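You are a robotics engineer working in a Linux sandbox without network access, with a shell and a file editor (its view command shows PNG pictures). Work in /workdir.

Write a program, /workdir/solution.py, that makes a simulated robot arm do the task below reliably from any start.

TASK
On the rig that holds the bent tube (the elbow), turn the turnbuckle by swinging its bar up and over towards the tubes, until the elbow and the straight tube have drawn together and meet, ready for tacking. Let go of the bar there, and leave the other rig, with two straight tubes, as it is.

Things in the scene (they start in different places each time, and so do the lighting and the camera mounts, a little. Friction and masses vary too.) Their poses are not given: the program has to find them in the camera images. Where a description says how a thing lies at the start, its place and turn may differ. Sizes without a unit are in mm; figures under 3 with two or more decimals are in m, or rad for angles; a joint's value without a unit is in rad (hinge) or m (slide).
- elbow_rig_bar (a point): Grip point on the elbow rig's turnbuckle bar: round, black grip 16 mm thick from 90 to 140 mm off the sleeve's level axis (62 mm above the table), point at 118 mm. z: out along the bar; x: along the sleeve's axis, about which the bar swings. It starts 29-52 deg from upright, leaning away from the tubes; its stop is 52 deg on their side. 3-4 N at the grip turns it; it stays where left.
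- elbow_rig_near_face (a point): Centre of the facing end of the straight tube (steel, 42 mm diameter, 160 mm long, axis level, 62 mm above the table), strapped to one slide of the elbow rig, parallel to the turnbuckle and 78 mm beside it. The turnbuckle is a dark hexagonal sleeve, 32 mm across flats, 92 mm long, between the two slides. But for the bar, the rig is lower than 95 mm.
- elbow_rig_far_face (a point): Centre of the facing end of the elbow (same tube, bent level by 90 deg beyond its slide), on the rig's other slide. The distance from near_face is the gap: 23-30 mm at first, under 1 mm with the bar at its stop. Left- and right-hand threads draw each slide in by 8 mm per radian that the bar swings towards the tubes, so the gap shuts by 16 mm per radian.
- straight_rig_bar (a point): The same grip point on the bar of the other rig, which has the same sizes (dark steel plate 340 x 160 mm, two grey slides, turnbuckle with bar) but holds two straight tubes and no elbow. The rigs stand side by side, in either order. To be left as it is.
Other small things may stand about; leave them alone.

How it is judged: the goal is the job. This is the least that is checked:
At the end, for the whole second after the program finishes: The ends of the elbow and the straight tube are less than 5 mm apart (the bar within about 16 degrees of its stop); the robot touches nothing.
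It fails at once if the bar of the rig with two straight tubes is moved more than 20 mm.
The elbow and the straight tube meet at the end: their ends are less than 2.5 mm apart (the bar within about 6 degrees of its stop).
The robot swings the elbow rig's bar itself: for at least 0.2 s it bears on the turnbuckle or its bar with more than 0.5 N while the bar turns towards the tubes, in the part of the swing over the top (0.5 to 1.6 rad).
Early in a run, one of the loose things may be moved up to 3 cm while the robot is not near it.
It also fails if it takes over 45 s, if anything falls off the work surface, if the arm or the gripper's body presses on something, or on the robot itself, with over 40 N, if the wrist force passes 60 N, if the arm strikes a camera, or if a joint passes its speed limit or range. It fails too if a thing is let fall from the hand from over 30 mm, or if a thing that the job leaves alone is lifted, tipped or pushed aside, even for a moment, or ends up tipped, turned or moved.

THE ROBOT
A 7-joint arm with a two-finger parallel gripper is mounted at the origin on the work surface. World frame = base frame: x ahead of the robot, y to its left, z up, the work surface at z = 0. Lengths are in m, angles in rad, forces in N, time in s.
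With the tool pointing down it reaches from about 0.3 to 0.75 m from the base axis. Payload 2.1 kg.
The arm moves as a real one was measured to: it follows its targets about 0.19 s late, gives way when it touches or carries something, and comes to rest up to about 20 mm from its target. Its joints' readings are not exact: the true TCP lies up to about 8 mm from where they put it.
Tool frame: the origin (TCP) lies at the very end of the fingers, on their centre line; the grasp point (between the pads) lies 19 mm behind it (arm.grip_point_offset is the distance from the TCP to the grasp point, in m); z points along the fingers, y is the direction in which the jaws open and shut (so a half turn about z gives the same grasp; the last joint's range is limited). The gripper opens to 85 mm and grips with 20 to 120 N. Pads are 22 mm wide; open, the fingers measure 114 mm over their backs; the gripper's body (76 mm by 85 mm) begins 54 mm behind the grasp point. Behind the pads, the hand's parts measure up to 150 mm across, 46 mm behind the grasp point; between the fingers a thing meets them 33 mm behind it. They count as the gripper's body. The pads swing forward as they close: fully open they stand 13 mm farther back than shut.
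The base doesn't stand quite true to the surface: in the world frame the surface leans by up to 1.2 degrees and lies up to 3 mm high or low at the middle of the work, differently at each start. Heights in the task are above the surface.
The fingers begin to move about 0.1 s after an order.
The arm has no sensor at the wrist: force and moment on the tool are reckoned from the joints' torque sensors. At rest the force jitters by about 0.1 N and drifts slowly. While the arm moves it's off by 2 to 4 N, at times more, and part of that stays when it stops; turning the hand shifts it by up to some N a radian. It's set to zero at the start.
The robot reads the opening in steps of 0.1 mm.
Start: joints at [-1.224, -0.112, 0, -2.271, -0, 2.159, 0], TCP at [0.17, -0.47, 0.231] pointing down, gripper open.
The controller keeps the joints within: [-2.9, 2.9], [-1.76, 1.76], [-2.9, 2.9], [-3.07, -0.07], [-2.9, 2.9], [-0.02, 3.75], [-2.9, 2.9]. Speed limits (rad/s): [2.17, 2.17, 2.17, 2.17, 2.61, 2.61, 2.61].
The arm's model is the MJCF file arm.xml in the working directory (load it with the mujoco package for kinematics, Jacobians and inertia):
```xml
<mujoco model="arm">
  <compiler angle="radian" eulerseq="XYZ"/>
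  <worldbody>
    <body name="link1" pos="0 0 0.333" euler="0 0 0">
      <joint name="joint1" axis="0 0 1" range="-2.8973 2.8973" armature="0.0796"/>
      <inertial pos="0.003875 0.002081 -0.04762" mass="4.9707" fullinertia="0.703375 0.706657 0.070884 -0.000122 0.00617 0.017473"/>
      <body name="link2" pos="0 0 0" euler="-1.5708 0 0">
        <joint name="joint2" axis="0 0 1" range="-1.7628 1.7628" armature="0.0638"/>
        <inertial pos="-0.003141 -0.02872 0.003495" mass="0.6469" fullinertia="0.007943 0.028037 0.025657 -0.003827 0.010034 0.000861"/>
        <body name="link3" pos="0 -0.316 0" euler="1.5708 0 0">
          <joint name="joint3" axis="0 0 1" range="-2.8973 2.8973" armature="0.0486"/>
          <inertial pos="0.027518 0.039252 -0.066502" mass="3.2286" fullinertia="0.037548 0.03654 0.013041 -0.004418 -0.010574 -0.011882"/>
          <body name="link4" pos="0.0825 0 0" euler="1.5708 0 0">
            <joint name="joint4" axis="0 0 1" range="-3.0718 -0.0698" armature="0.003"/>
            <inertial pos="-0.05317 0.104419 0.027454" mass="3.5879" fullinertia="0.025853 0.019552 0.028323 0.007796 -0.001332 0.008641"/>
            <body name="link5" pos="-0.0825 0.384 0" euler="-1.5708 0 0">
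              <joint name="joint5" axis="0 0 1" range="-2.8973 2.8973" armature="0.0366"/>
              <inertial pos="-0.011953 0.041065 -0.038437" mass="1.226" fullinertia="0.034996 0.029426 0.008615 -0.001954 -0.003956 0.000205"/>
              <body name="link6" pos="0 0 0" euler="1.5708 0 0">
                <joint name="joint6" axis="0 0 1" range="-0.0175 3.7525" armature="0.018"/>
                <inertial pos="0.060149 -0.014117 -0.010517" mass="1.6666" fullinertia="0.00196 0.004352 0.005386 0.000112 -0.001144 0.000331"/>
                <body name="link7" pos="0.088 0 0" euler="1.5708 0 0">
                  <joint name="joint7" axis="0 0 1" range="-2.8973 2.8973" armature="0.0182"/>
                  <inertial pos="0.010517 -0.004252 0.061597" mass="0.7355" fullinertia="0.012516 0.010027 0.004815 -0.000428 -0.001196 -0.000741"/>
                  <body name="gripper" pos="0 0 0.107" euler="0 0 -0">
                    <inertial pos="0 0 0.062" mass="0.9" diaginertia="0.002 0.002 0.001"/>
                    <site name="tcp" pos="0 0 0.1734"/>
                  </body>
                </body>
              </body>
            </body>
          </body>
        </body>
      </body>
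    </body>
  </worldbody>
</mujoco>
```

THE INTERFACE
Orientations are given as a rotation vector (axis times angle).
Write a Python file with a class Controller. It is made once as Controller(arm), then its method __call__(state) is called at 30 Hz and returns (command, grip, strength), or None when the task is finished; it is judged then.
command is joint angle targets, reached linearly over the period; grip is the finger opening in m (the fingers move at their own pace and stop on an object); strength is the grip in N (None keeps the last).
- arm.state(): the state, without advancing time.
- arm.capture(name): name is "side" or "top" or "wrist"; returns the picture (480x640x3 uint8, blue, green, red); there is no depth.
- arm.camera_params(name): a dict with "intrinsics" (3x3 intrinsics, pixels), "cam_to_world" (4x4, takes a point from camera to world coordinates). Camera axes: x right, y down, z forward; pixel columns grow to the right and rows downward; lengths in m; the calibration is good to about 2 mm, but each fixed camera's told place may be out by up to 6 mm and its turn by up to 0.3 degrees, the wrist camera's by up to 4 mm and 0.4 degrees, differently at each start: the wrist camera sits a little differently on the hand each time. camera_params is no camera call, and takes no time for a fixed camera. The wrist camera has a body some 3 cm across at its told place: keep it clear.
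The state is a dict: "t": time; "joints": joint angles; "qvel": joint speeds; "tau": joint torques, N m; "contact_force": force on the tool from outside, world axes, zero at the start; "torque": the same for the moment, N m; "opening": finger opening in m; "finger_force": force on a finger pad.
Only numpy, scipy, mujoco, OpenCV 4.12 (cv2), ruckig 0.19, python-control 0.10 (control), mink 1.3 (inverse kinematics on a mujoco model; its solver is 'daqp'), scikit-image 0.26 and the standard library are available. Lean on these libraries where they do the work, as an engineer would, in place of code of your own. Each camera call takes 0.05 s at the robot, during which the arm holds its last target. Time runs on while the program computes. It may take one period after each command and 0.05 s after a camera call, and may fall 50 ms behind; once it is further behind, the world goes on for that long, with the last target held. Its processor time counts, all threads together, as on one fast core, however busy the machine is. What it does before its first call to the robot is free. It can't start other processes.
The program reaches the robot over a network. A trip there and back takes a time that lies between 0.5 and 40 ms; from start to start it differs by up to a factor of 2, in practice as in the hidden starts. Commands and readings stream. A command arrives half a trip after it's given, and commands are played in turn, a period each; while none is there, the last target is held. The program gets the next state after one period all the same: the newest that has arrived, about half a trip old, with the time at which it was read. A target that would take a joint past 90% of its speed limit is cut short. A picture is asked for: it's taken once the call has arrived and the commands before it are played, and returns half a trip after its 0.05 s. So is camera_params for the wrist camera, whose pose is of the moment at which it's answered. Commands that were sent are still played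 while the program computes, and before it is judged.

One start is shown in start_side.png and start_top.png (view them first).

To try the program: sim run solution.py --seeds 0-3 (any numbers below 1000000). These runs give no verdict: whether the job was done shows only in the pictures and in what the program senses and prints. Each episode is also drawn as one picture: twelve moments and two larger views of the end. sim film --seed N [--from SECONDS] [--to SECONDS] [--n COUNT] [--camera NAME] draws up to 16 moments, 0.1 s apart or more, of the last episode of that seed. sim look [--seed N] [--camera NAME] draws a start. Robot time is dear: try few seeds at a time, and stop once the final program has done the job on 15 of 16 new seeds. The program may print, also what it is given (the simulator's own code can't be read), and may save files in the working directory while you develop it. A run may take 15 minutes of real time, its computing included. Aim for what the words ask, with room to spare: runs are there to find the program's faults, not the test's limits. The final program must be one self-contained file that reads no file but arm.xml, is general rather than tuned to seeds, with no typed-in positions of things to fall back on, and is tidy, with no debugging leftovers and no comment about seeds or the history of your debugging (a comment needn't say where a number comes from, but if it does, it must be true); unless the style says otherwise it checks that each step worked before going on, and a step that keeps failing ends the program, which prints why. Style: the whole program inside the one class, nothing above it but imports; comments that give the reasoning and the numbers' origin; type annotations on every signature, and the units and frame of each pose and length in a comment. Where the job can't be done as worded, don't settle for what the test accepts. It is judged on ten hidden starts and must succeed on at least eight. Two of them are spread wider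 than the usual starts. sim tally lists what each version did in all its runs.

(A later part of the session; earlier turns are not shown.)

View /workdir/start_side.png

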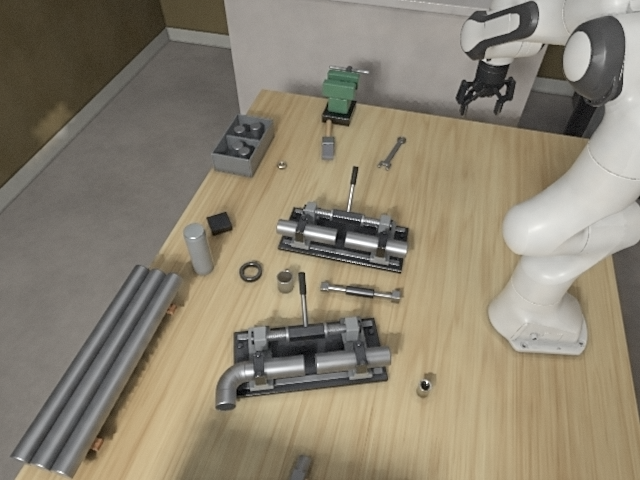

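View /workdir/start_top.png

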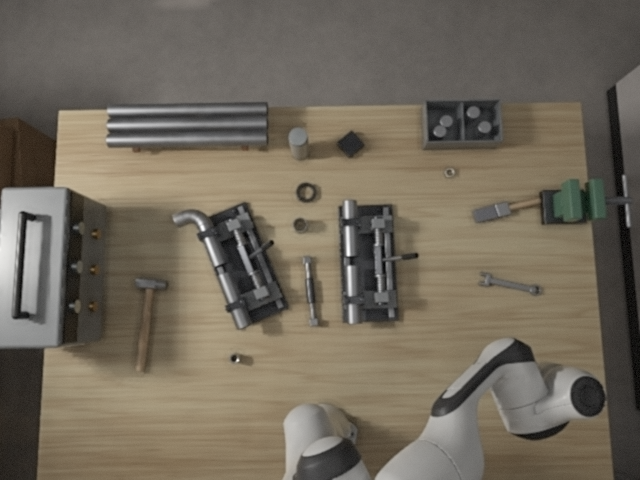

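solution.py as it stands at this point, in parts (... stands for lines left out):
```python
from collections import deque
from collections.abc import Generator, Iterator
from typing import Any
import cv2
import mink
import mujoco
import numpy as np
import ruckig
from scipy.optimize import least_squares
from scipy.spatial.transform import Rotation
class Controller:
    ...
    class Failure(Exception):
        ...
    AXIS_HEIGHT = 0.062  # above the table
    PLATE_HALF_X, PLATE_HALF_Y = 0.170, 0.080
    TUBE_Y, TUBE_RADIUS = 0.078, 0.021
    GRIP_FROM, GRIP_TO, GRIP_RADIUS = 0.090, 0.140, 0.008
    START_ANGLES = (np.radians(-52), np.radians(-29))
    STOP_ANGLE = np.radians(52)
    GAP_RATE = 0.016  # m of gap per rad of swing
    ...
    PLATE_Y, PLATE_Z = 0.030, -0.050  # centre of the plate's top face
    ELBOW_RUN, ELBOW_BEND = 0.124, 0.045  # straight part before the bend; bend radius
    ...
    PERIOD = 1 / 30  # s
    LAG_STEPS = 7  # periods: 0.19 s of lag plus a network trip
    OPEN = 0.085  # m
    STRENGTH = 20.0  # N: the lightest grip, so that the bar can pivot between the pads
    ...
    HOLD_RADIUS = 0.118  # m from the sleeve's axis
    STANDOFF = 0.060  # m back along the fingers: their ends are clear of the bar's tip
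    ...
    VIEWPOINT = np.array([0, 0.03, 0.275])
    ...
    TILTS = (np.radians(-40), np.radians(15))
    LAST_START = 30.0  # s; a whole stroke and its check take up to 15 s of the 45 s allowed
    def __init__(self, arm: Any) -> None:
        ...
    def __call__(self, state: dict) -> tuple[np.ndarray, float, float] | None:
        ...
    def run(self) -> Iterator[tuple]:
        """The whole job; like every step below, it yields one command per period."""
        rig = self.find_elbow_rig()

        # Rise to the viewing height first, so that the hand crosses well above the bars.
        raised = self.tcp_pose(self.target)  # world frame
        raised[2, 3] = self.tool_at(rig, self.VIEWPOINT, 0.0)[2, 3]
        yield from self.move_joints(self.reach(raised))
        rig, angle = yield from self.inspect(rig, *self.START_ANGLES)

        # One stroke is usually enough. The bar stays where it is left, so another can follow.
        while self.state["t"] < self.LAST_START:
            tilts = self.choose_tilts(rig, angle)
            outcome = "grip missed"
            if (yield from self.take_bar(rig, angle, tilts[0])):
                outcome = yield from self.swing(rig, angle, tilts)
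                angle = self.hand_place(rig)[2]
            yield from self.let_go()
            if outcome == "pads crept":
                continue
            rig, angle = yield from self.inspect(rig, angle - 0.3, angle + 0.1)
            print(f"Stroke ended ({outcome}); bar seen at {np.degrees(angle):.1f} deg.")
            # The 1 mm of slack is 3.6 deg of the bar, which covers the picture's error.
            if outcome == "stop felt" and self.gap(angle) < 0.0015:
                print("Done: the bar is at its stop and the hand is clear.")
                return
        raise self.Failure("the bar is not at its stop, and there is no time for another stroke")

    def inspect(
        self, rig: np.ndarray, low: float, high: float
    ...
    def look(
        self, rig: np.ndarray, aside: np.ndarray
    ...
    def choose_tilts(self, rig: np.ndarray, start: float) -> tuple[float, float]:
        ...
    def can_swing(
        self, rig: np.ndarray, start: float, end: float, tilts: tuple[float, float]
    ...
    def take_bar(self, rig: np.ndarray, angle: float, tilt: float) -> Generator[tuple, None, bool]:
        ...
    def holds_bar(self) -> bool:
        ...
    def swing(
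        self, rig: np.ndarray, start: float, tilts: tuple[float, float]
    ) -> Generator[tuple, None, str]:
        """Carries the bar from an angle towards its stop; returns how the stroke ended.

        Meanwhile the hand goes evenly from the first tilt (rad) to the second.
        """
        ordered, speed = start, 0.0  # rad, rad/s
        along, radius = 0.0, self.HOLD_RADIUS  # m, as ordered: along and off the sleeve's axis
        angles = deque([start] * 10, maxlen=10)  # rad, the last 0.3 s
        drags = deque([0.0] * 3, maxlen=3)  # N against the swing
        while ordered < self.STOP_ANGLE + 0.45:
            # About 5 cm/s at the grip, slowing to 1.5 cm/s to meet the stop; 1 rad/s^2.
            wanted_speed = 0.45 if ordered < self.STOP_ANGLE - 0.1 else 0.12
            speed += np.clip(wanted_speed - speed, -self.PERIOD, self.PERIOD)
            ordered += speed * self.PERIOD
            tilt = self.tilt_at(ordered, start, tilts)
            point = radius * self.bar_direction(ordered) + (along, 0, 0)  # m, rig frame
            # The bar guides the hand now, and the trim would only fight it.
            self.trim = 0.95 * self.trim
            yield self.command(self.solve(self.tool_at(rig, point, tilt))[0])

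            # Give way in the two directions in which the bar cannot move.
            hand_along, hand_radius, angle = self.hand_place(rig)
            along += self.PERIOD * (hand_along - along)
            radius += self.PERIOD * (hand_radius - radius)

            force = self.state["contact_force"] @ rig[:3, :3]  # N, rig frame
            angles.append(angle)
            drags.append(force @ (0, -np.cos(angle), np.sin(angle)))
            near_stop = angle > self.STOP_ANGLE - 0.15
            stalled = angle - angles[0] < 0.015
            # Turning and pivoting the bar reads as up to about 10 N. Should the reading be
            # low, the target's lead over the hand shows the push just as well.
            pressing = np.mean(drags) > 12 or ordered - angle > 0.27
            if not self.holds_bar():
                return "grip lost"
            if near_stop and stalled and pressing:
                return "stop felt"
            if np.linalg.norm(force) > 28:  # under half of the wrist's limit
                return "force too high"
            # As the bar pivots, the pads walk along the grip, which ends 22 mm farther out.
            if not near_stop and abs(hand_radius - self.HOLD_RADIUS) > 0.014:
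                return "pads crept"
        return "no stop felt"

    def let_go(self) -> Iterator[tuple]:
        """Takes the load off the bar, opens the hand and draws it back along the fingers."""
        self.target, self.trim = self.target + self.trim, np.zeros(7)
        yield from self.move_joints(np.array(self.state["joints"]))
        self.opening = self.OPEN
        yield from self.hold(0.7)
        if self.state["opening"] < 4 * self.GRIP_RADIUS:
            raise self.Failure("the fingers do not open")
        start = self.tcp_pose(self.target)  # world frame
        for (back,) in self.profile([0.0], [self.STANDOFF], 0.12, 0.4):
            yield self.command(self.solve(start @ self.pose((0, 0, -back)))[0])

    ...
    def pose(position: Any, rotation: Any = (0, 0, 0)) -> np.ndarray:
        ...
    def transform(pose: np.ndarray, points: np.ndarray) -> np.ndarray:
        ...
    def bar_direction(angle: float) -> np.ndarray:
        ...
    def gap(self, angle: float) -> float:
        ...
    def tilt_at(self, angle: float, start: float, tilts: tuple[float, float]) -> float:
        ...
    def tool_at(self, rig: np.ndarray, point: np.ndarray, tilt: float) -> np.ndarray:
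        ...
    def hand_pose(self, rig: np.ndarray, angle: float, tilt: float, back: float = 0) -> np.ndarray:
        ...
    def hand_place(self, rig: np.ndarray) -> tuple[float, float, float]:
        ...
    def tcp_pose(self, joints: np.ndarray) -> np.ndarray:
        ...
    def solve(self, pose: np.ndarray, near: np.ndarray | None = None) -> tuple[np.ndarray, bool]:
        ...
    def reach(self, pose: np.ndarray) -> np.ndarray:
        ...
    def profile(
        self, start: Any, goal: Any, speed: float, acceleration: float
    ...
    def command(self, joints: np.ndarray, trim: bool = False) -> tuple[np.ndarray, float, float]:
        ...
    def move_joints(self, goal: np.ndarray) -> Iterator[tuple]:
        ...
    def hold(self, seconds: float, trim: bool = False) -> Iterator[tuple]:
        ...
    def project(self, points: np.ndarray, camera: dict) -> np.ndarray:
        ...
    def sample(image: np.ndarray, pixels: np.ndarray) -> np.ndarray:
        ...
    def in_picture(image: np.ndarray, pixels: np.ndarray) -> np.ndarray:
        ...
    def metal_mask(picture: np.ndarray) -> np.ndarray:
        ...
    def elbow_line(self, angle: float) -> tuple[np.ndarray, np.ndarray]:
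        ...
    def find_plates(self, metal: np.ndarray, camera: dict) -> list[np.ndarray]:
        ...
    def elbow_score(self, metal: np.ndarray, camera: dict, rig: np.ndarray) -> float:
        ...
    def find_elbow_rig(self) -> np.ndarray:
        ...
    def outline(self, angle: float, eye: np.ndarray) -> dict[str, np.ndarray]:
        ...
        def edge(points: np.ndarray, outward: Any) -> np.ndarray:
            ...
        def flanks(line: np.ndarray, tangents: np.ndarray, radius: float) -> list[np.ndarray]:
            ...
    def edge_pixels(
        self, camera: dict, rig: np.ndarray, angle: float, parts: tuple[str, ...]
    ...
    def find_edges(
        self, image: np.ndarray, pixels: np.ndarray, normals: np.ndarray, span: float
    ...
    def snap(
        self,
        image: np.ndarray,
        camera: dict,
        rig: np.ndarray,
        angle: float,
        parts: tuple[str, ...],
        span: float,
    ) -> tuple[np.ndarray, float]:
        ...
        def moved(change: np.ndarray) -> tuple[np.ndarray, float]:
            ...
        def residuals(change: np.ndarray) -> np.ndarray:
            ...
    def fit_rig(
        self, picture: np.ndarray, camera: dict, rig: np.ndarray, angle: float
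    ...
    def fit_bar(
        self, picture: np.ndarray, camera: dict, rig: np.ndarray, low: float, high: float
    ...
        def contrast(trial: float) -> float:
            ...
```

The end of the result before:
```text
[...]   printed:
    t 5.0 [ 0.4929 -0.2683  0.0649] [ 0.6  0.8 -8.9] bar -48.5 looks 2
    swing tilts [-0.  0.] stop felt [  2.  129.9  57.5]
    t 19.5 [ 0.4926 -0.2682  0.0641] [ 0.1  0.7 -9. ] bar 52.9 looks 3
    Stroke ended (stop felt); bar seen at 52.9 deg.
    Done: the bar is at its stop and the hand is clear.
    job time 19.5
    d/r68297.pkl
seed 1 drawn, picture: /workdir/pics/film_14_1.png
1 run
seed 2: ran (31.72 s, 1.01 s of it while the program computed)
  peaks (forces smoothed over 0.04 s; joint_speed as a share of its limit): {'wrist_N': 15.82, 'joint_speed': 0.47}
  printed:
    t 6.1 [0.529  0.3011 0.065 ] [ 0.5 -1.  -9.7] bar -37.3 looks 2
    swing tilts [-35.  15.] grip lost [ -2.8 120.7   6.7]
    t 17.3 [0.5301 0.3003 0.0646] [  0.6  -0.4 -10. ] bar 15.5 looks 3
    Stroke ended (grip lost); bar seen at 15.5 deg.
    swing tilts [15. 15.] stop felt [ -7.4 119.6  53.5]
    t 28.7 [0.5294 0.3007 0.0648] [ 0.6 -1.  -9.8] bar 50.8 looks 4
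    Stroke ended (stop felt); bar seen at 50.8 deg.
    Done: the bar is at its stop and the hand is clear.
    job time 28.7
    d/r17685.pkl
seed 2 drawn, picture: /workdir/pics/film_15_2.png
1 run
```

```bash
cd /workdir; python - <<'E'
s=open('solution.py').read()
def rep(a,b):
    global s
    assert s.count(a)==1,a
    s=s.replace(a,b)
rep('''            outcome = "grip missed"
            if (yield from self.take_bar(rig, angle, tilts[0])):
                outcome = yield from self.swing(rig, angle, tilts)
                angle = self.hand_place(rig)[2]
            yield from self.let_go()
            if outcome == "pads crept":
                continue
''','''            held = yield from self.take_bar(rig, angle, tilts[0])
            outcome = (yield from self.swing(rig, angle, tilts)) if held else "grip missed"
            yield from self.relax()
            if held:
                angle = self.hand_place(rig)[2]
            yield from self.let_go()
            if outcome == "pads crept":
                continue  # the bar was held to the last, so its angle is known without a look
''')
rep('''    def let_go(self) -> Iterator[tuple]:
        """Takes the load off the bar, opens the hand and draws it back along the fingers."""
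        self.target, self.trim = self.target + self.trim, np.zeros(7)
        yield from self.move_joints(np.array(self.state["joints"]))
''','''    def relax(self) -> Iterator[tuple]:
        """Brings the target back to where the arm is, so that it won't spring on letting go."""
        self.target, self.trim = self.target + self.trim, np.zeros(7)
        yield from self.move_joints(np.array(self.state["joints"]))
        yield from self.hold(0.2)

    def let_go(self) -> Iterator[tuple]:
        """Opens the hand and draws it back along the fingers."""
''')
open('solution.py','w').write(s)
E
(sed 's/HOLD_RADIUS) > 0.014/HOLD_RADIUS) > (0.005 if self.state["t"]<15 else 0.014)/' solution.py; cat tail.txt; echo EXTRA=1) > f1.py; sim run f1.py --seeds 1; awk 'length>100' solution.py; sed -n 1,250p solution.py
```

```text
seed 1: ran (30.57 s, 0.61 s of it while the program computed)
  peaks (forces smoothed over 0.04 s; joint_speed as a share of its limit): {'wrist_N': 13.57, 'joint_speed': 0.46}
  printed:
    t 5.0 [ 0.4929 -0.2683  0.0649] [ 0.6  0.8 -8.9] bar -48.5 looks 2
    swing tilts [-40.  15.] pads crept [  2.6 123.1  -5.2]
    swing tilts [ 0. 15.] stop felt [  2.5 126.2  57. ]
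    t 27.3 [ 0.4927 -0.2682  0.0641] [ 0.2  0.7 -8.9] bar 53.0 looks 3
    Stroke ended (stop felt); bar seen at 53.0 deg.
    Done: the bar is at its stop and the hand is clear.
    job time 27.3
    d/r68297.pkl
seed 1 drawn, picture: /workdir/pics/film_16_1.png
1 run
        """The hand's first and last tilt (rad) for a stroke: as near the bar's as the arm allows."""
            if not all(self.solve(self.hand_pose(rig, end, last, b))[1] for b in (0, self.STANDOFF)):
from collections import deque
from collections.abc import Generator, Iterator
from typing import Any

import cv2
import mink
import mujoco
import numpy as np
import ruckig
from scipy.optimize import least_squares
from scipy.spatial.transform import Rotation


class Controller:
    """Shuts the gap on the elbow rig by swinging its turnbuckle bar to the stop.

    The top camera finds both rigs and tells which holds the elbow. The wrist camera
    then places that rig and its bar relative to the arm. The hand takes the grip with
    its jaws along the sleeve's axis, carries it round until it feels the stop, lets go
    and looks again.

    Lengths are in m, angles in rad, forces in N, times in s. A pose is a 4x4 matrix.
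    World frame: the robot's base.
    Rig frame: origin at the sleeve's centre, x along the sleeve towards the elbow,
    y towards the tubes, z up. A "rig" is the pose of that frame in the world.
    The bar's "angle" and the hand's "tilt" are about the rig's x axis, counted from
    upright and positive towards the tubes.
    """

    class Failure(Exception):
        """A step that could not be made to work; the message says why."""

    # Sizes given in the task (m, rig frame, unless noted).
    AXIS_HEIGHT = 0.062  # above the table
    PLATE_HALF_X, PLATE_HALF_Y = 0.170, 0.080
    TUBE_Y, TUBE_RADIUS = 0.078, 0.021
    GRIP_FROM, GRIP_TO, GRIP_RADIUS = 0.090, 0.140, 0.008
    START_ANGLES = (np.radians(-52), np.radians(-29))
    STOP_ANGLE = np.radians(52)
    GAP_RATE = 0.016  # m of gap per rad of swing

    # Sizes measured in wrist pictures (m, rig frame).
    PLATE_Y, PLATE_Z = 0.030, -0.050  # centre of the plate's top face
    ELBOW_RUN, ELBOW_BEND = 0.124, 0.045  # straight part before the bend; bend radius

    # The arm, as given in the task.
    PERIOD = 1 / 30  # s
    LAG_STEPS = 7  # periods: 0.19 s of lag plus a network trip
    OPEN = 0.085  # m
    STRENGTH = 20.0  # N: the lightest grip, so that the bar can pivot between the pads

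    # The task's grip point. The bar's tip is then 22 mm behind the grasp point; 33 mm fit.
    HOLD_RADIUS = 0.118  # m from the sleeve's axis
    STANDOFF = 0.060  # m back along the fingers: their ends are clear of the bar's tip
    # Grasp point (m, rig frame) for a look: the whole rig is in the picture, and the
    # fingers are over 10 cm above the highest that a bar can stand.
    VIEWPOINT = np.array([0, 0.03, 0.275])
    # The hand tilts with the bar between these limits; beyond them the bar pivots in the
    # pads. Towards the tubes the wrist camera is on the hand's low side: at 15 deg it
    # stays about 3 cm higher than the other rig's bar.
    TILTS = (np.radians(-40), np.radians(15))
    LAST_START = 30.0  # s; a whole stroke and its check take up to 15 s of the 45 s allowed

    def __init__(self, arm: Any) -> None:
        self.arm = arm
        model = mujoco.MjModel.from_xml_path("arm.xml")
        self.kinematics = mink.Configuration(model)
        self.tcp_task = mink.FrameTask("tcp", "site", 1.0, 0.3, lm_damping=0.1)
        # A weak pull of joint 3 to zero spends the spare freedom on keeping the arm upright.
        self.posture_task = mink.PostureTask(model, np.array([0, 0, 0.01, 0, 0, 0, 0]))
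        self.posture_task.set_target(np.zeros(7))
        # Joint 3 may not roll the arm on its side. Joint 4 stays short of straight (singular,
        # at -0.47 rad) and of fully folded. Every range is then cut by a further 0.15 rad.
        model.jnt_range[2:4] = (-0.9, 0.9), (-3.0, -0.6)
        self.limits = [mink.ConfigurationLimit(model, min_distance_from_limits=0.15)]

        self.state = arm.state()
        self.target = np.array(self.state["joints"])  # rad
        self.past_targets = deque([self.target] * self.LAG_STEPS, maxlen=self.LAG_STEPS)
        self.trim = np.zeros(7)  # rad, added to the target to cancel the arm's resting error
        self.opening = self.OPEN  # m, as ordered
        self.job = self.run()

    def __call__(self, state: dict) -> tuple[np.ndarray, float, float] | None:
        self.state = state
        try:
            return next(self.job, None)
        except self.Failure as failure:
            print(f"Giving up: {failure}.")
            return None

    # ------------------------------------------------------------------ the job

    def run(self) -> Iterator[tuple]:
        """The whole job; like every step below, it yields one command per period."""
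        rig = self.find_elbow_rig()

        # Rise to the viewing height first, so that the hand crosses well above the bars.
        raised = self.tcp_pose(self.target)  # world frame
        raised[2, 3] = self.tool_at(rig, self.VIEWPOINT, 0.0)[2, 3]
        yield from self.move_joints(self.reach(raised))
        rig, angle = yield from self.inspect(rig, *self.START_ANGLES)

        # One stroke is usually enough. The bar stays where it is left, so another can follow.
        while self.state["t"] < self.LAST_START:
            tilts = self.choose_tilts(rig, angle)
            held = yield from self.take_bar(rig, angle, tilts[0])
            outcome = (yield from self.swing(rig, angle, tilts)) if held else "grip missed"
            yield from self.relax()
            if held:
                angle = self.hand_place(rig)[2]
            yield from self.let_go()
            if outcome == "pads crept":
                continue  # the bar was held to the last, so its angle is known without a look
            rig, angle = yield from self.inspect(rig, angle - 0.3, angle + 0.1)
            print(f"Stroke ended ({outcome}); bar seen at {np.degrees(angle):.1f} deg.")
            # The 1 mm of slack is 3.6 deg of the bar, which covers the picture's error.
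            if outcome == "stop felt" and self.gap(angle) < 0.0015:
                print("Done: the bar is at its stop and the hand is clear.")
                return
        raise self.Failure("the bar is not at its stop, and there is no time for another stroke")

    def inspect(
        self, rig: np.ndarray, low: float, high: float
    ) -> Generator[tuple, None, tuple[np.ndarray, float]]:
        """Looks down on the rig; returns its pose (world) and the bar's angle (rad).

        The bar is expected between the angles low and high.
        """
        # A failed look is repeated from a little aside (m, rig frame), which moves the glare.
        for aside in np.array([(0, 0, 0), (-0.02, 0.03, 0.03), (0.02, 0.01, -0.02)]):
            picture, camera = yield from self.look(rig, aside)
            placed = self.fit_rig(picture, camera, rig, (low + high) / 2)
            if placed is None:
                continue
            rig, angle = self.fit_bar(picture, camera, placed, low, high)
            # A bar that leans away swings its tip nearly along this line of sight, which
            # leaves the angle some 10 deg in doubt. So look again from nearer above the
            # grip, but not so near that the dark plate comes behind it.
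            if angle is not None and angle < np.radians(-20):
                shift = np.interp(angle, self.START_ANGLES, (-0.15, -0.06))  # m, rig frame
                picture, camera = yield from self.look(rig, aside + (0, shift, -0.02))
                _, angle = self.fit_bar(picture, camera, rig, low, high)
            if angle is not None:
                return rig, angle
        raise self.Failure("the wrist camera cannot make out the elbow rig and its bar")

    def look(
        self, rig: np.ndarray, aside: np.ndarray
    ) -> Generator[tuple, None, tuple[np.ndarray, dict]]:
        """A wrist picture and its camera, taken aside (m, rig frame) of the usual viewpoint."""
        # The camera's pose is read, so the nearest pose within reach will do.
        yield from self.move_joints(self.solve(self.tool_at(rig, self.VIEWPOINT + aside, 0.0))[0])
        yield from self.hold(0.5)
        return self.arm.capture("wrist"), self.arm.camera_params("wrist")

    def choose_tilts(self, rig: np.ndarray, start: float) -> tuple[float, float]:
        """The hand's first and last tilt (rad) for a stroke: as near the bar's as the arm allows."""
        options = np.linspace(*self.TILTS, 12)
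        end = self.STOP_ANGLE + 0.2  # rad; the target gets about this far before the stop is felt
        for last in options[::-1]:
            if not all(self.solve(self.hand_pose(rig, end, last, b))[1] for b in (0, self.STANDOFF)):
                continue
            for first in sorted(options, key=lambda tilt: abs(tilt - start)):
                if self.can_swing(rig, start, end, (first, last)):
                    return first, last
        raise self.Failure("the bar's swing is out of reach")

    def can_swing(
        self, rig: np.ndarray, start: float, end: float, tilts: tuple[float, float]
    ) -> bool:
        """Rehearses a stroke between two angles (rad) on the arm's model."""
        joints, met = self.solve(self.hand_pose(rig, start, tilts[0], self.STANDOFF))
        path = []
        for angle in np.arange(start, end, 0.1):
            pose = self.hand_pose(rig, angle, self.tilt_at(angle, start, tilts))  # world frame
            joints, met_here = self.solve(pose, joints)
            # The wrist, 0.28 m behind the TCP, keeps about as far from the base's axis as it
            # does at the inner end of the arm's reach (0.3 m).
            wrist = self.transform(pose, np.array([0, 0, -0.28]))  # m, world frame
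            if not (met and met_here) or np.hypot(*wrist[:2]) < 0.29:
                return False
            path.append(joints)
        # A joint that has to turn twice as fast as the bar is a sign of a near singularity.
        return bool(np.all(abs(np.diff(path, axis=0)) < 0.2))

    def take_bar(self, rig: np.ndarray, angle: float, tilt: float) -> Generator[tuple, None, bool]:
        """Closes the fingers on the bar's grip; returns whether they hold it."""
        self.opening = 0.06  # 22 mm of room on either side of the grip
        yield from self.move_joints(self.reach(self.hand_pose(rig, angle, tilt, self.STANDOFF)))
        yield from self.hold(0.3)
        free_force = self.state["contact_force"]
        for (back,) in self.profile([self.STANDOFF], [0.0], 0.08, 0.3):
            yield self.command(self.reach(self.hand_pose(rig, angle, tilt, back)), trim=True)
            # Nothing should be touched yet; 12 N is three times the reading's error in motion.
            if np.linalg.norm(self.state["contact_force"] - free_force) > 12:
                return False
        yield from self.hold(0.8, trim=True)
        self.opening = 0.0
        yield from self.hold(1.0)
        return self.holds_bar()

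    def holds_bar(self) -> bool:
        """Whether the shut fingers stand apart by the grip's thickness, within 4 mm."""
        return bool(abs(self.state["opening"] - 2 * self.GRIP_RADIUS) < 0.004)

    def swing(
        self, rig: np.ndarray, start: float, tilts: tuple[float, float]
    ) -> Generator[tuple, None, str]:
        """Carries the bar from an angle towards its stop; returns how the stroke ended.

        Meanwhile the hand goes evenly from the first tilt (rad) to the second.
        """
        ordered, speed = start, 0.0  # rad, rad/s
        along, radius = 0.0, self.HOLD_RADIUS  # m, as ordered: along and off the sleeve's axis
        angles = deque([start] * 10, maxlen=10)  # rad, the last 0.3 s
        drags = deque([0.0] * 3, maxlen=3)  # N against the swing
        while ordered < self.STOP_ANGLE + 0.45:
            # About 5 cm/s at the grip, slowing to 1.5 cm/s to meet the stop; 1 rad/s^2.
            wanted_speed = 0.45 if ordered < self.STOP_ANGLE - 0.1 else 0.12
            speed += np.clip(wanted_speed - speed, -self.PERIOD, self.PERIOD)
            ordered += speed * self.PERIOD
            tilt = self.tilt_at(ordered, start, tilts)
            point = radius * self.bar_direction(ordered) + (along, 0, 0)  # m, rig frame
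            # The bar guides the hand now, and the trim would only fight it.
            self.trim = 0.95 * self.trim
            yield self.command(self.solve(self.tool_at(rig, point, tilt))[0])

            # Give way in the two directions in which the bar cannot move.
            hand_along, hand_radius, angle = self.hand_place(rig)
            along += self.PERIOD * (hand_along - along)
            radius += self.PERIOD * (hand_radius - radius)

            force = self.state["contact_force"] @ rig[:3, :3]  # N, rig frame
            angles.append(angle)
            drags.append(force @ (0, -np.cos(angle), np.sin(angle)))
            near_stop = angle > self.STOP_ANGLE - 0.15
            stalled = angle - angles[0] < 0.015
            # Turning and pivoting the bar reads as up to about 10 N. Should the reading be
            # low, the target's lead over the hand shows the push just as well.
            pressing = np.mean(drags) > 12 or ordered - angle > 0.27
            if not self.holds_bar():
                return "grip lost"
            if near_stop and stalled and pressing:
                return "stop felt"
            if np.linalg.norm(force) > 28:  # under half of the wrist's limit
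                return "force too high"
            # As the bar pivots, the pads walk along the grip, which ends 22 mm farther out.
            if not near_stop and abs(hand_radius - self.HOLD_RADIUS) > 0.014:
                return "pads crept"
```

```bash
cd /workdir; python - <<'E'
s=open('solution.py').read()
def rep(a,b):
    global s
    assert s.count(a)==1,a
    s=s.replace(a,b)
rep("for a stroke: as near the bar's as the arm allows.","for a stroke, as near the bar's as can be.")
rep('''            if not all(self.solve(self.hand_pose(rig, end, last, b))[1] for b in (0, self.STANDOFF)):
''','''            end_poses = (self.hand_pose(rig, end, last, back) for back in (0, self.STANDOFF))
            if not all(self.solve(pose)[1] for pose in end_poses):  # world frame
''')
rep("    # The arm, as given in the task.\n","    # The arm and its gripper.\n")
rep("self.opening = 0.06  # 22 mm","self.opening = 0.06  # m: 22 mm")
open('solution.py','w').write(s)
E
sim run solution.py --seeds 1000-1015
```

```text
seed 1000: ran (20.42 s, 0.86 s of it while the program computed)
  peaks (forces smoothed over 0.04 s; joint_speed as a share of its limit): {'wrist_N': 16.78, 'joint_speed': 0.47}
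  printed:
    Stroke ended (stop felt); bar seen at 53.8 deg.
    Done: the bar is at its stop and the hand is clear.
seed 1001: ran (21.38 s, 0.73 s of it while the program computed)
  peaks (forces smoothed over 0.04 s; joint_speed as a share of its limit): {'wrist_N': 14.67, 'joint_speed': 0.48}
  printed:
    Stroke ended (stop felt); bar seen at 51.5 deg.
    Done: the bar is at its stop and the hand is clear.
seed 1002: ran (20.77 s, 0.72 s of it while the program computed)
  peaks (forces smoothed over 0.04 s; joint_speed as a share of its limit): {'wrist_N': 13.78, 'joint_speed': 0.47}
  printed:
    Stroke ended (stop felt); bar seen at 53.3 deg.
    Done: the bar is at its stop and the hand is clear.
seed 1003: ran (20.8 s, 0.74 s of it while the program computed)
  peaks (forces smoothed over 0.04 s; joint_speed as a share of its limit): {'wrist_N': 14.11, 'joint_speed': 0.56}
  printed:
    Stroke ended (stop felt); bar seen at 51.4 deg.
    Done: the bar is at its stop and the hand is clear.
seed 1004: ran (20.92 s, 0.74 s of it while the program computed)
  peaks (forces smoothed over 0.04 s; joint_speed as a share of its limit): {'wrist_N': 15.31, 'joint_speed': 0.47}
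  printed:
    Stroke ended (stop felt); bar seen at 50.7 deg.
    Done: the bar is at its stop and the hand is clear.
seed 1005: ran (22.66 s, 0.78 s of it while the program computed)
  peaks (forces smoothed over 0.04 s; joint_speed as a share of its limit): {'wrist_N': 15.71, 'joint_speed': 0.47}
  printed:
    Stroke ended (stop felt); bar seen at 50.3 deg.
    Done: the bar is at its stop and the hand is clear.
seed 1006: ran (20.61 s, 0.76 s of it while the program computed)
  peaks (forces smoothed over 0.04 s; joint_speed as a share of its limit): {'wrist_N': 12.53, 'joint_speed': 0.46}
  printed:
    Stroke ended (stop felt); bar seen at 51.0 deg.
    Done: the bar is at its stop and the hand is clear.
seed 1007: ran (21.45 s, 0.73 s of it while the program computed)
  peaks (forces smoothed over 0.04 s; joint_speed as a share of its limit): {'wrist_N': 13.83, 'joint_speed': 0.5}
  printed:
    Stroke ended (stop felt); bar seen at 53.7 deg.
    Done: the bar is at its stop and the hand is clear.
seed 1008: ran (21.56 s, 0.8 s of it while the program computed)
  peaks (forces smoothed over 0.04 s; joint_speed as a share of its limit): {'wrist_N': 14.41, 'joint_speed': 0.46}
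  printed:
    Stroke ended (stop felt); bar seen at 51.5 deg.
    Done: the bar is at its stop and the hand is clear.
seed 1009: ran (21.34 s, 0.72 s of it while the program computed)
  peaks (forces smoothed over 0.04 s; joint_speed as a share of its limit): {'wrist_N': 13.03, 'joint_speed': 0.52}
  printed:
    Stroke ended (stop felt); bar seen at 51.8 deg.
    Done: the bar is at its stop and the hand is clear.
seed 1010: ran (20.34 s, 0.75 s of it while the program computed)
  peaks (forces smoothed over 0.04 s; joint_speed as a share of its limit): {'wrist_N': 15.0, 'joint_speed': 0.47}
  printed:
    Stroke ended (stop felt); bar seen at 52.1 deg.
    Done: the bar is at its stop and the hand is clear.
seed 1011: ran (20.77 s, 0.78 s of it while the program computed)
  peaks (forces smoothed over 0.04 s; joint_speed as a share of its limit): {'wrist_N': 12.32, 'joint_speed': 0.47}
  printed:
    Stroke ended (stop felt); bar seen at 51.4 deg.
    Done: the bar is at its stop and the hand is clear.
seed 1012: ran (20.87 s, 0.74 s of it while the program computed)
  peaks (forces smoothed over 0.04 s; joint_speed as a share of its limit): {'wrist_N': 13.81, 'joint_speed': 0.52}
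  printed:
    Stroke ended (stop felt); bar seen at 52.4 deg.
    Done: the bar is at its stop and the hand is clear.
seed 1013: ran (21.82 s, 0.73 s of it while the program computed)
  peaks (forces smoothed over 0.04 s; joint_speed as a share of its limit): {'wrist_N': 14.45, 'joint_speed': 0.47}
  printed:
    Stroke ended (stop felt); bar seen at 51.2 deg.
    Done: the bar is at its stop and the hand is clear.
seed 1014: ran (20.84 s, 0.79 s of it while the program computed)
  peaks (forces smoothed over 0.04 s; joint_speed as a share of its limit): {'wrist_N': 15.49, 'joint_speed': 0.51}
  printed:
    Stroke ended (stop felt); bar seen at 52.9 deg.
    Done: the bar is at its stop and the hand is clear.
seed 1015: ran (20.72 s, 0.74 s of it while the program computed)
  peaks (forces smoothed over 0.04 s; joint_speed as a share of its limit): {'wrist_N': 13.03, 'joint_speed': 0.46}
  printed:
    Stroke ended (stop felt); bar seen at 51.4 deg.
    Done: the bar is at its stop and the hand is clear.
seed 1000 drawn, picture: /workdir/pics/film_32_1000.png
seed 1001 drawn, picture: /workdir/pics/film_32_1001.png
seed 1002 drawn, picture: /workdir/pics/film_32_1002.png
seed 1003 drawn, picture: /workdir/pics/film_32_1003.png
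seed 1004 drawn, picture: /workdir/pics/film_32_1004.png
seed 1005 drawn, picture: /workdir/pics/film_32_1005.png
seed 1006 drawn, picture: /workdir/pics/film_32_1006.png
seed 1007 drawn, picture: /workdir/pics/film_32_1007.png
seed 1008 drawn, picture: /workdir/pics/film_32_1008.png
seed 1009 drawn, picture: /workdir/pics/film_32_1009.png
seed 1010 drawn, picture: /workdir/pics/film_32_1010.png
seed 1011 drawn, picture: /workdir/pics/film_32_1011.png
seed 1012 drawn, picture: /workdir/pics/film_32_1012.png
seed 1013 drawn, picture: /workdir/pics/film_32_1013.png
seed 1014 drawn, picture: /workdir/pics/film_32_1014.png
seed 1015 drawn, picture: /workdir/pics/film_32_1015.png
16 run
```

```bash
cd /workdir; python - <<'E'
import cv2,numpy as np
for n,b in(('m',1000),('m2',1008)):
    R=[]
    for s in range(b,b+8):
        i=cv2.imread(f'pics/film_32_{s}.png')
        z=lambda x:cv2.resize(x[45:225,10:240],(460,360),interpolation=cv2.INTER_CUBIC)
        R.append(np.hstack([z(i[:225,:300]),z(i[450:675,900:])]))
    cv2.imwrite(n+'.png',np.vstack([np.hstack(R[k:k+2]) for k in range(0,8,2)]))
E
sim tally; rm -f f1.py f2.py dev.py probe.py
```

View /workdir/m.png

View /workdir/m2.png

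```text
version 1, probe.py: 2 runs, on seeds 0-1; peak wrist force 0 N, highest fall 0 mm, largest shift of a thing to be left alone 0 mm
version 2, base.py: 3 runs, on seeds 0-2; peak wrist force 3 N, highest fall 0 mm, largest shift of a thing to be left alone 0 mm
version 3, dev.py: 2 runs, on seeds 0-1; peak wrist force 16 N, highest fall 0 mm, largest shift of a thing to be left alone 0 mm
version 4, dev.py: 6 runs, on seeds 8-9,15-16,18,20; peak wrist force 16 N, highest fall 0 mm, largest shift of a thing to be left alone 0 mm
version 5, f1.py: 1 runs, on seeds 1; peak wrist force 16 N, highest fall 0 mm, largest shift of a thing to be left alone 0 mm
version 6, f2.py: 1 runs, on seeds 2; peak wrist force 16 N, highest fall 0 mm, largest shift of a thing to be left alone 0 mm
version 7, f1.py: 1 runs, on seeds 1; peak wrist force 14 N, highest fall 0 mm, largest shift of a thing to be left alone 0 mm
version 8, solution.py as it stands: 16 runs, on seeds 1000-1015; peak wrist force 17 N, highest fall 0 mm, largest shift of a thing to be left alone 0 mm
```

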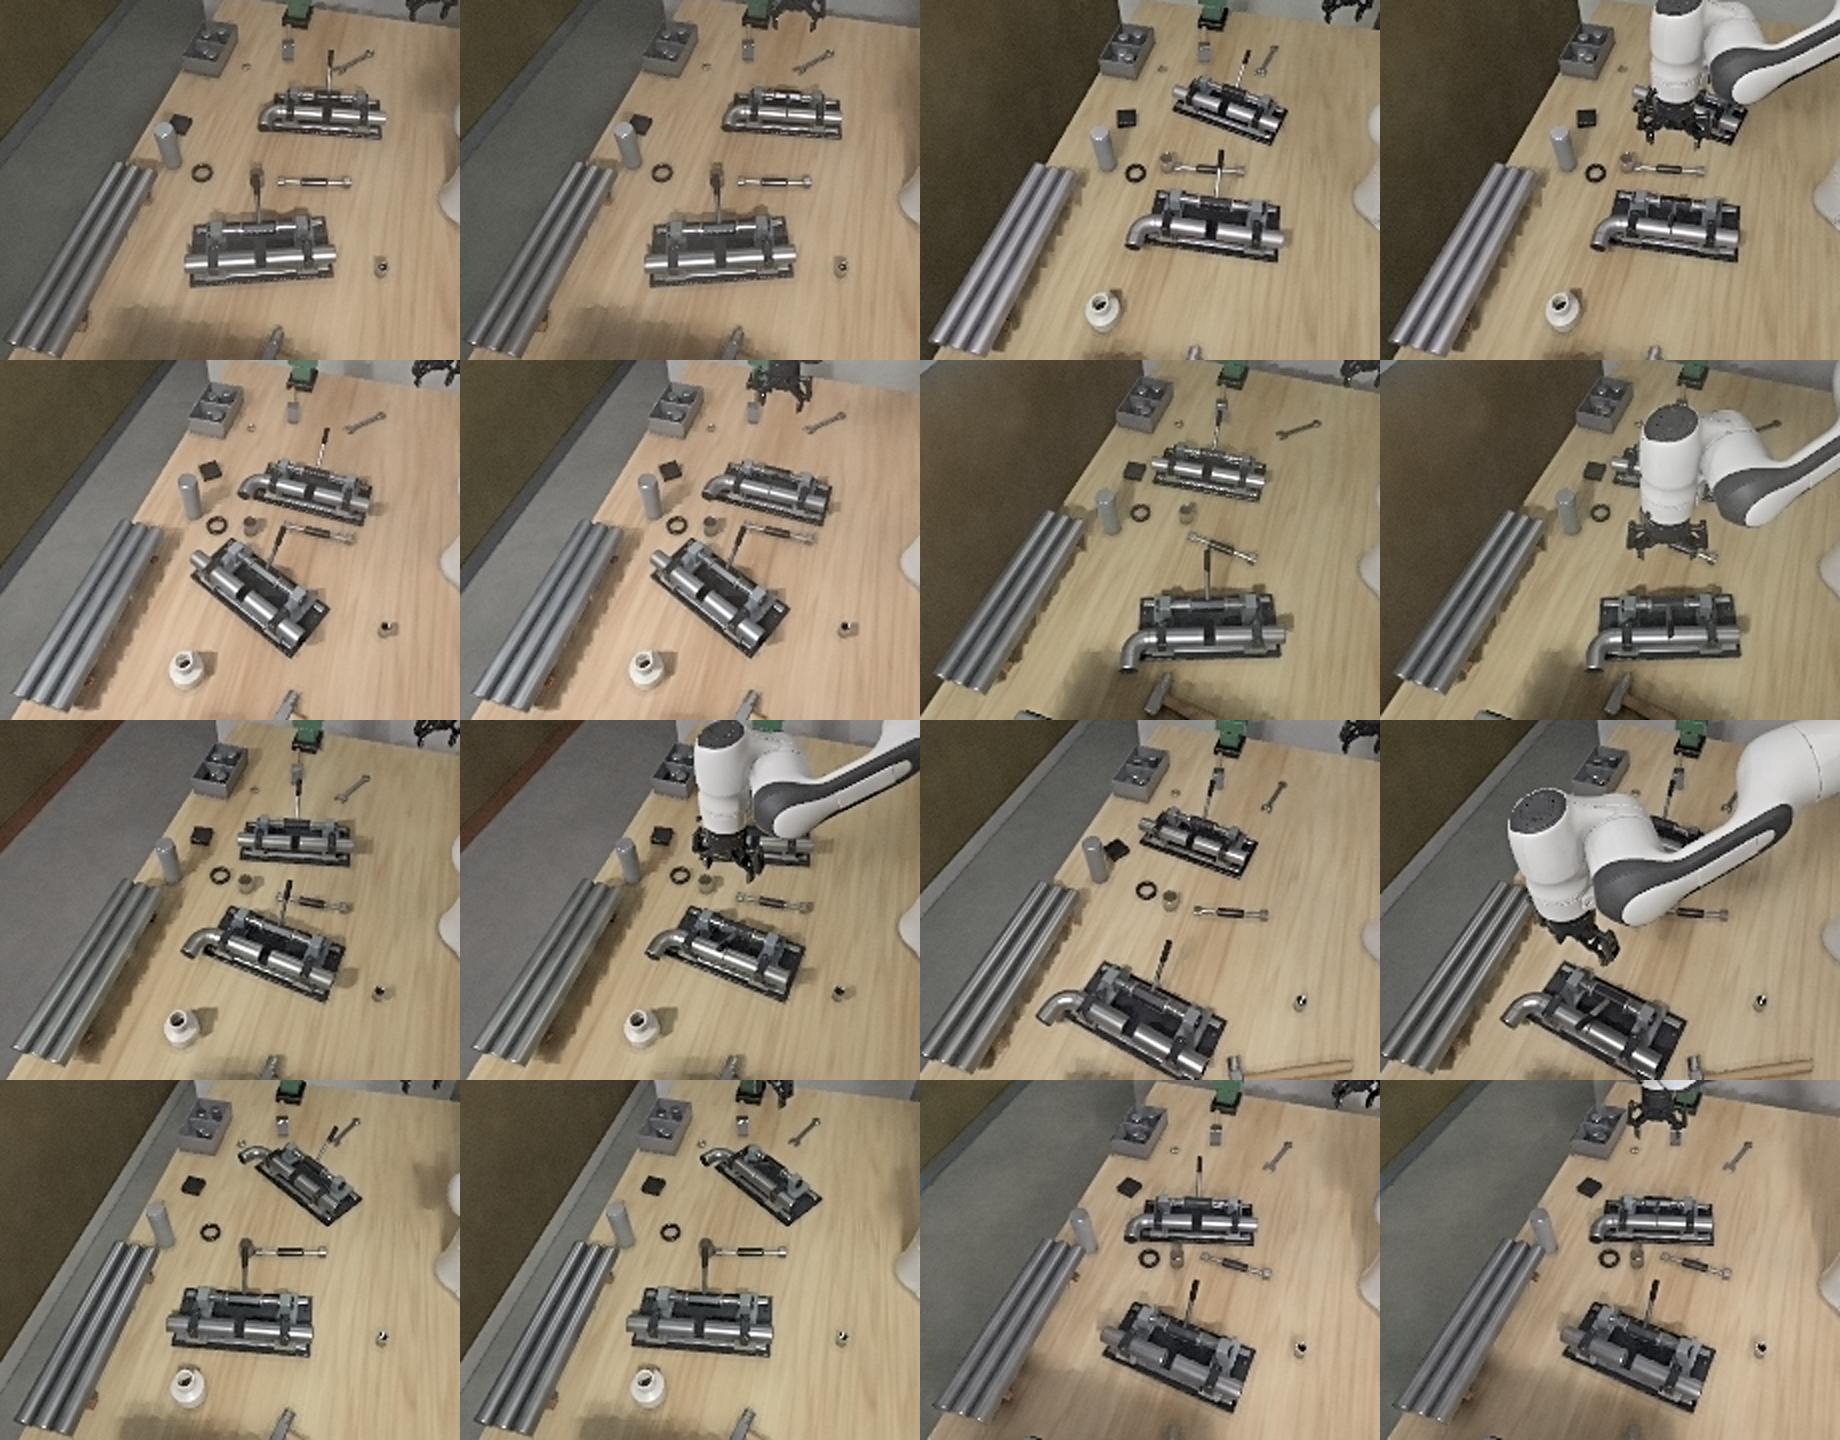

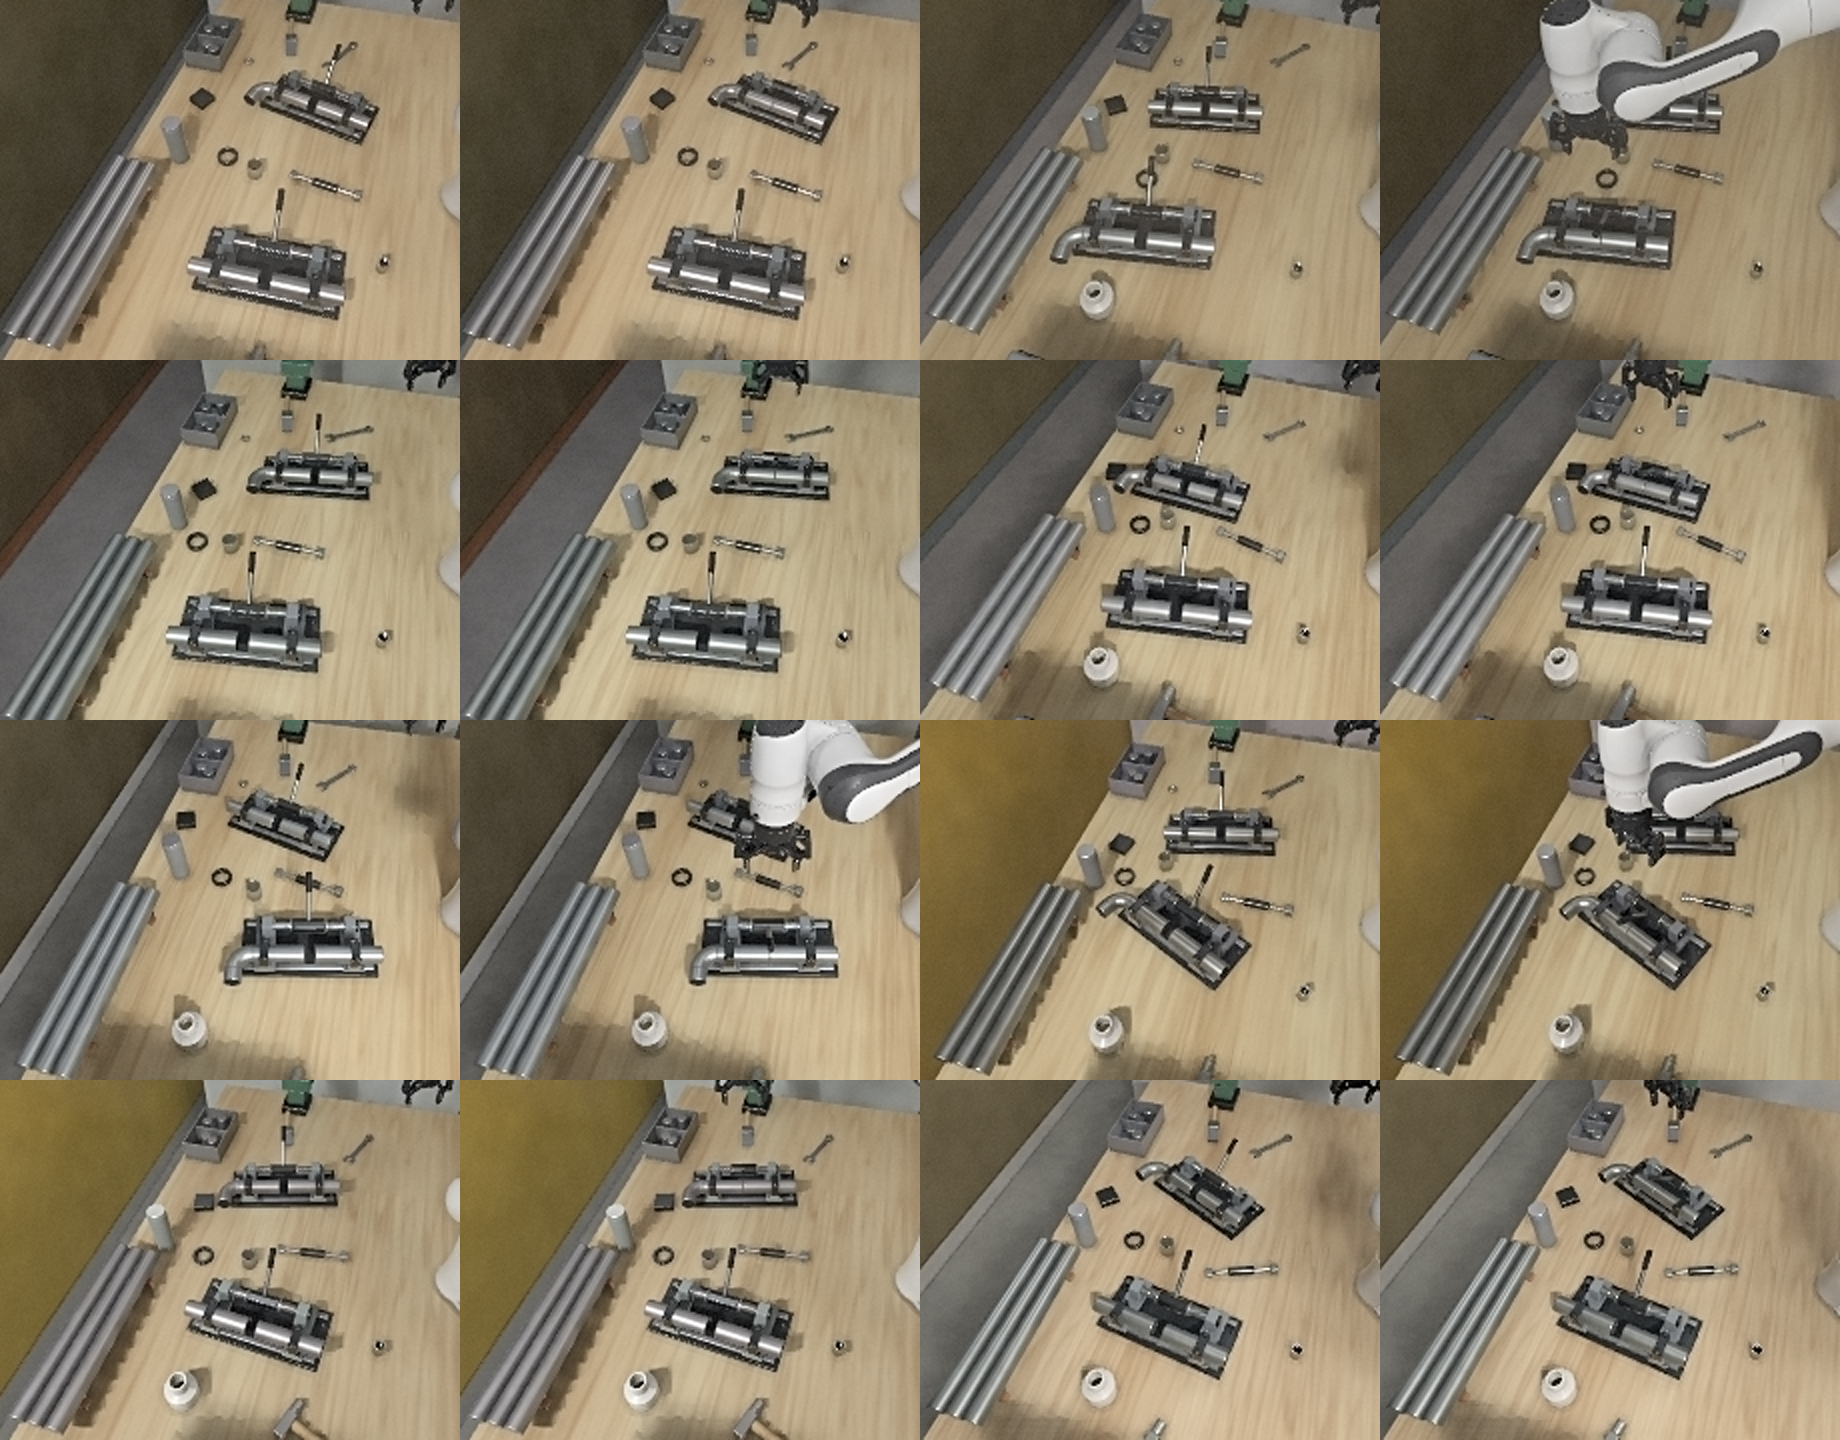

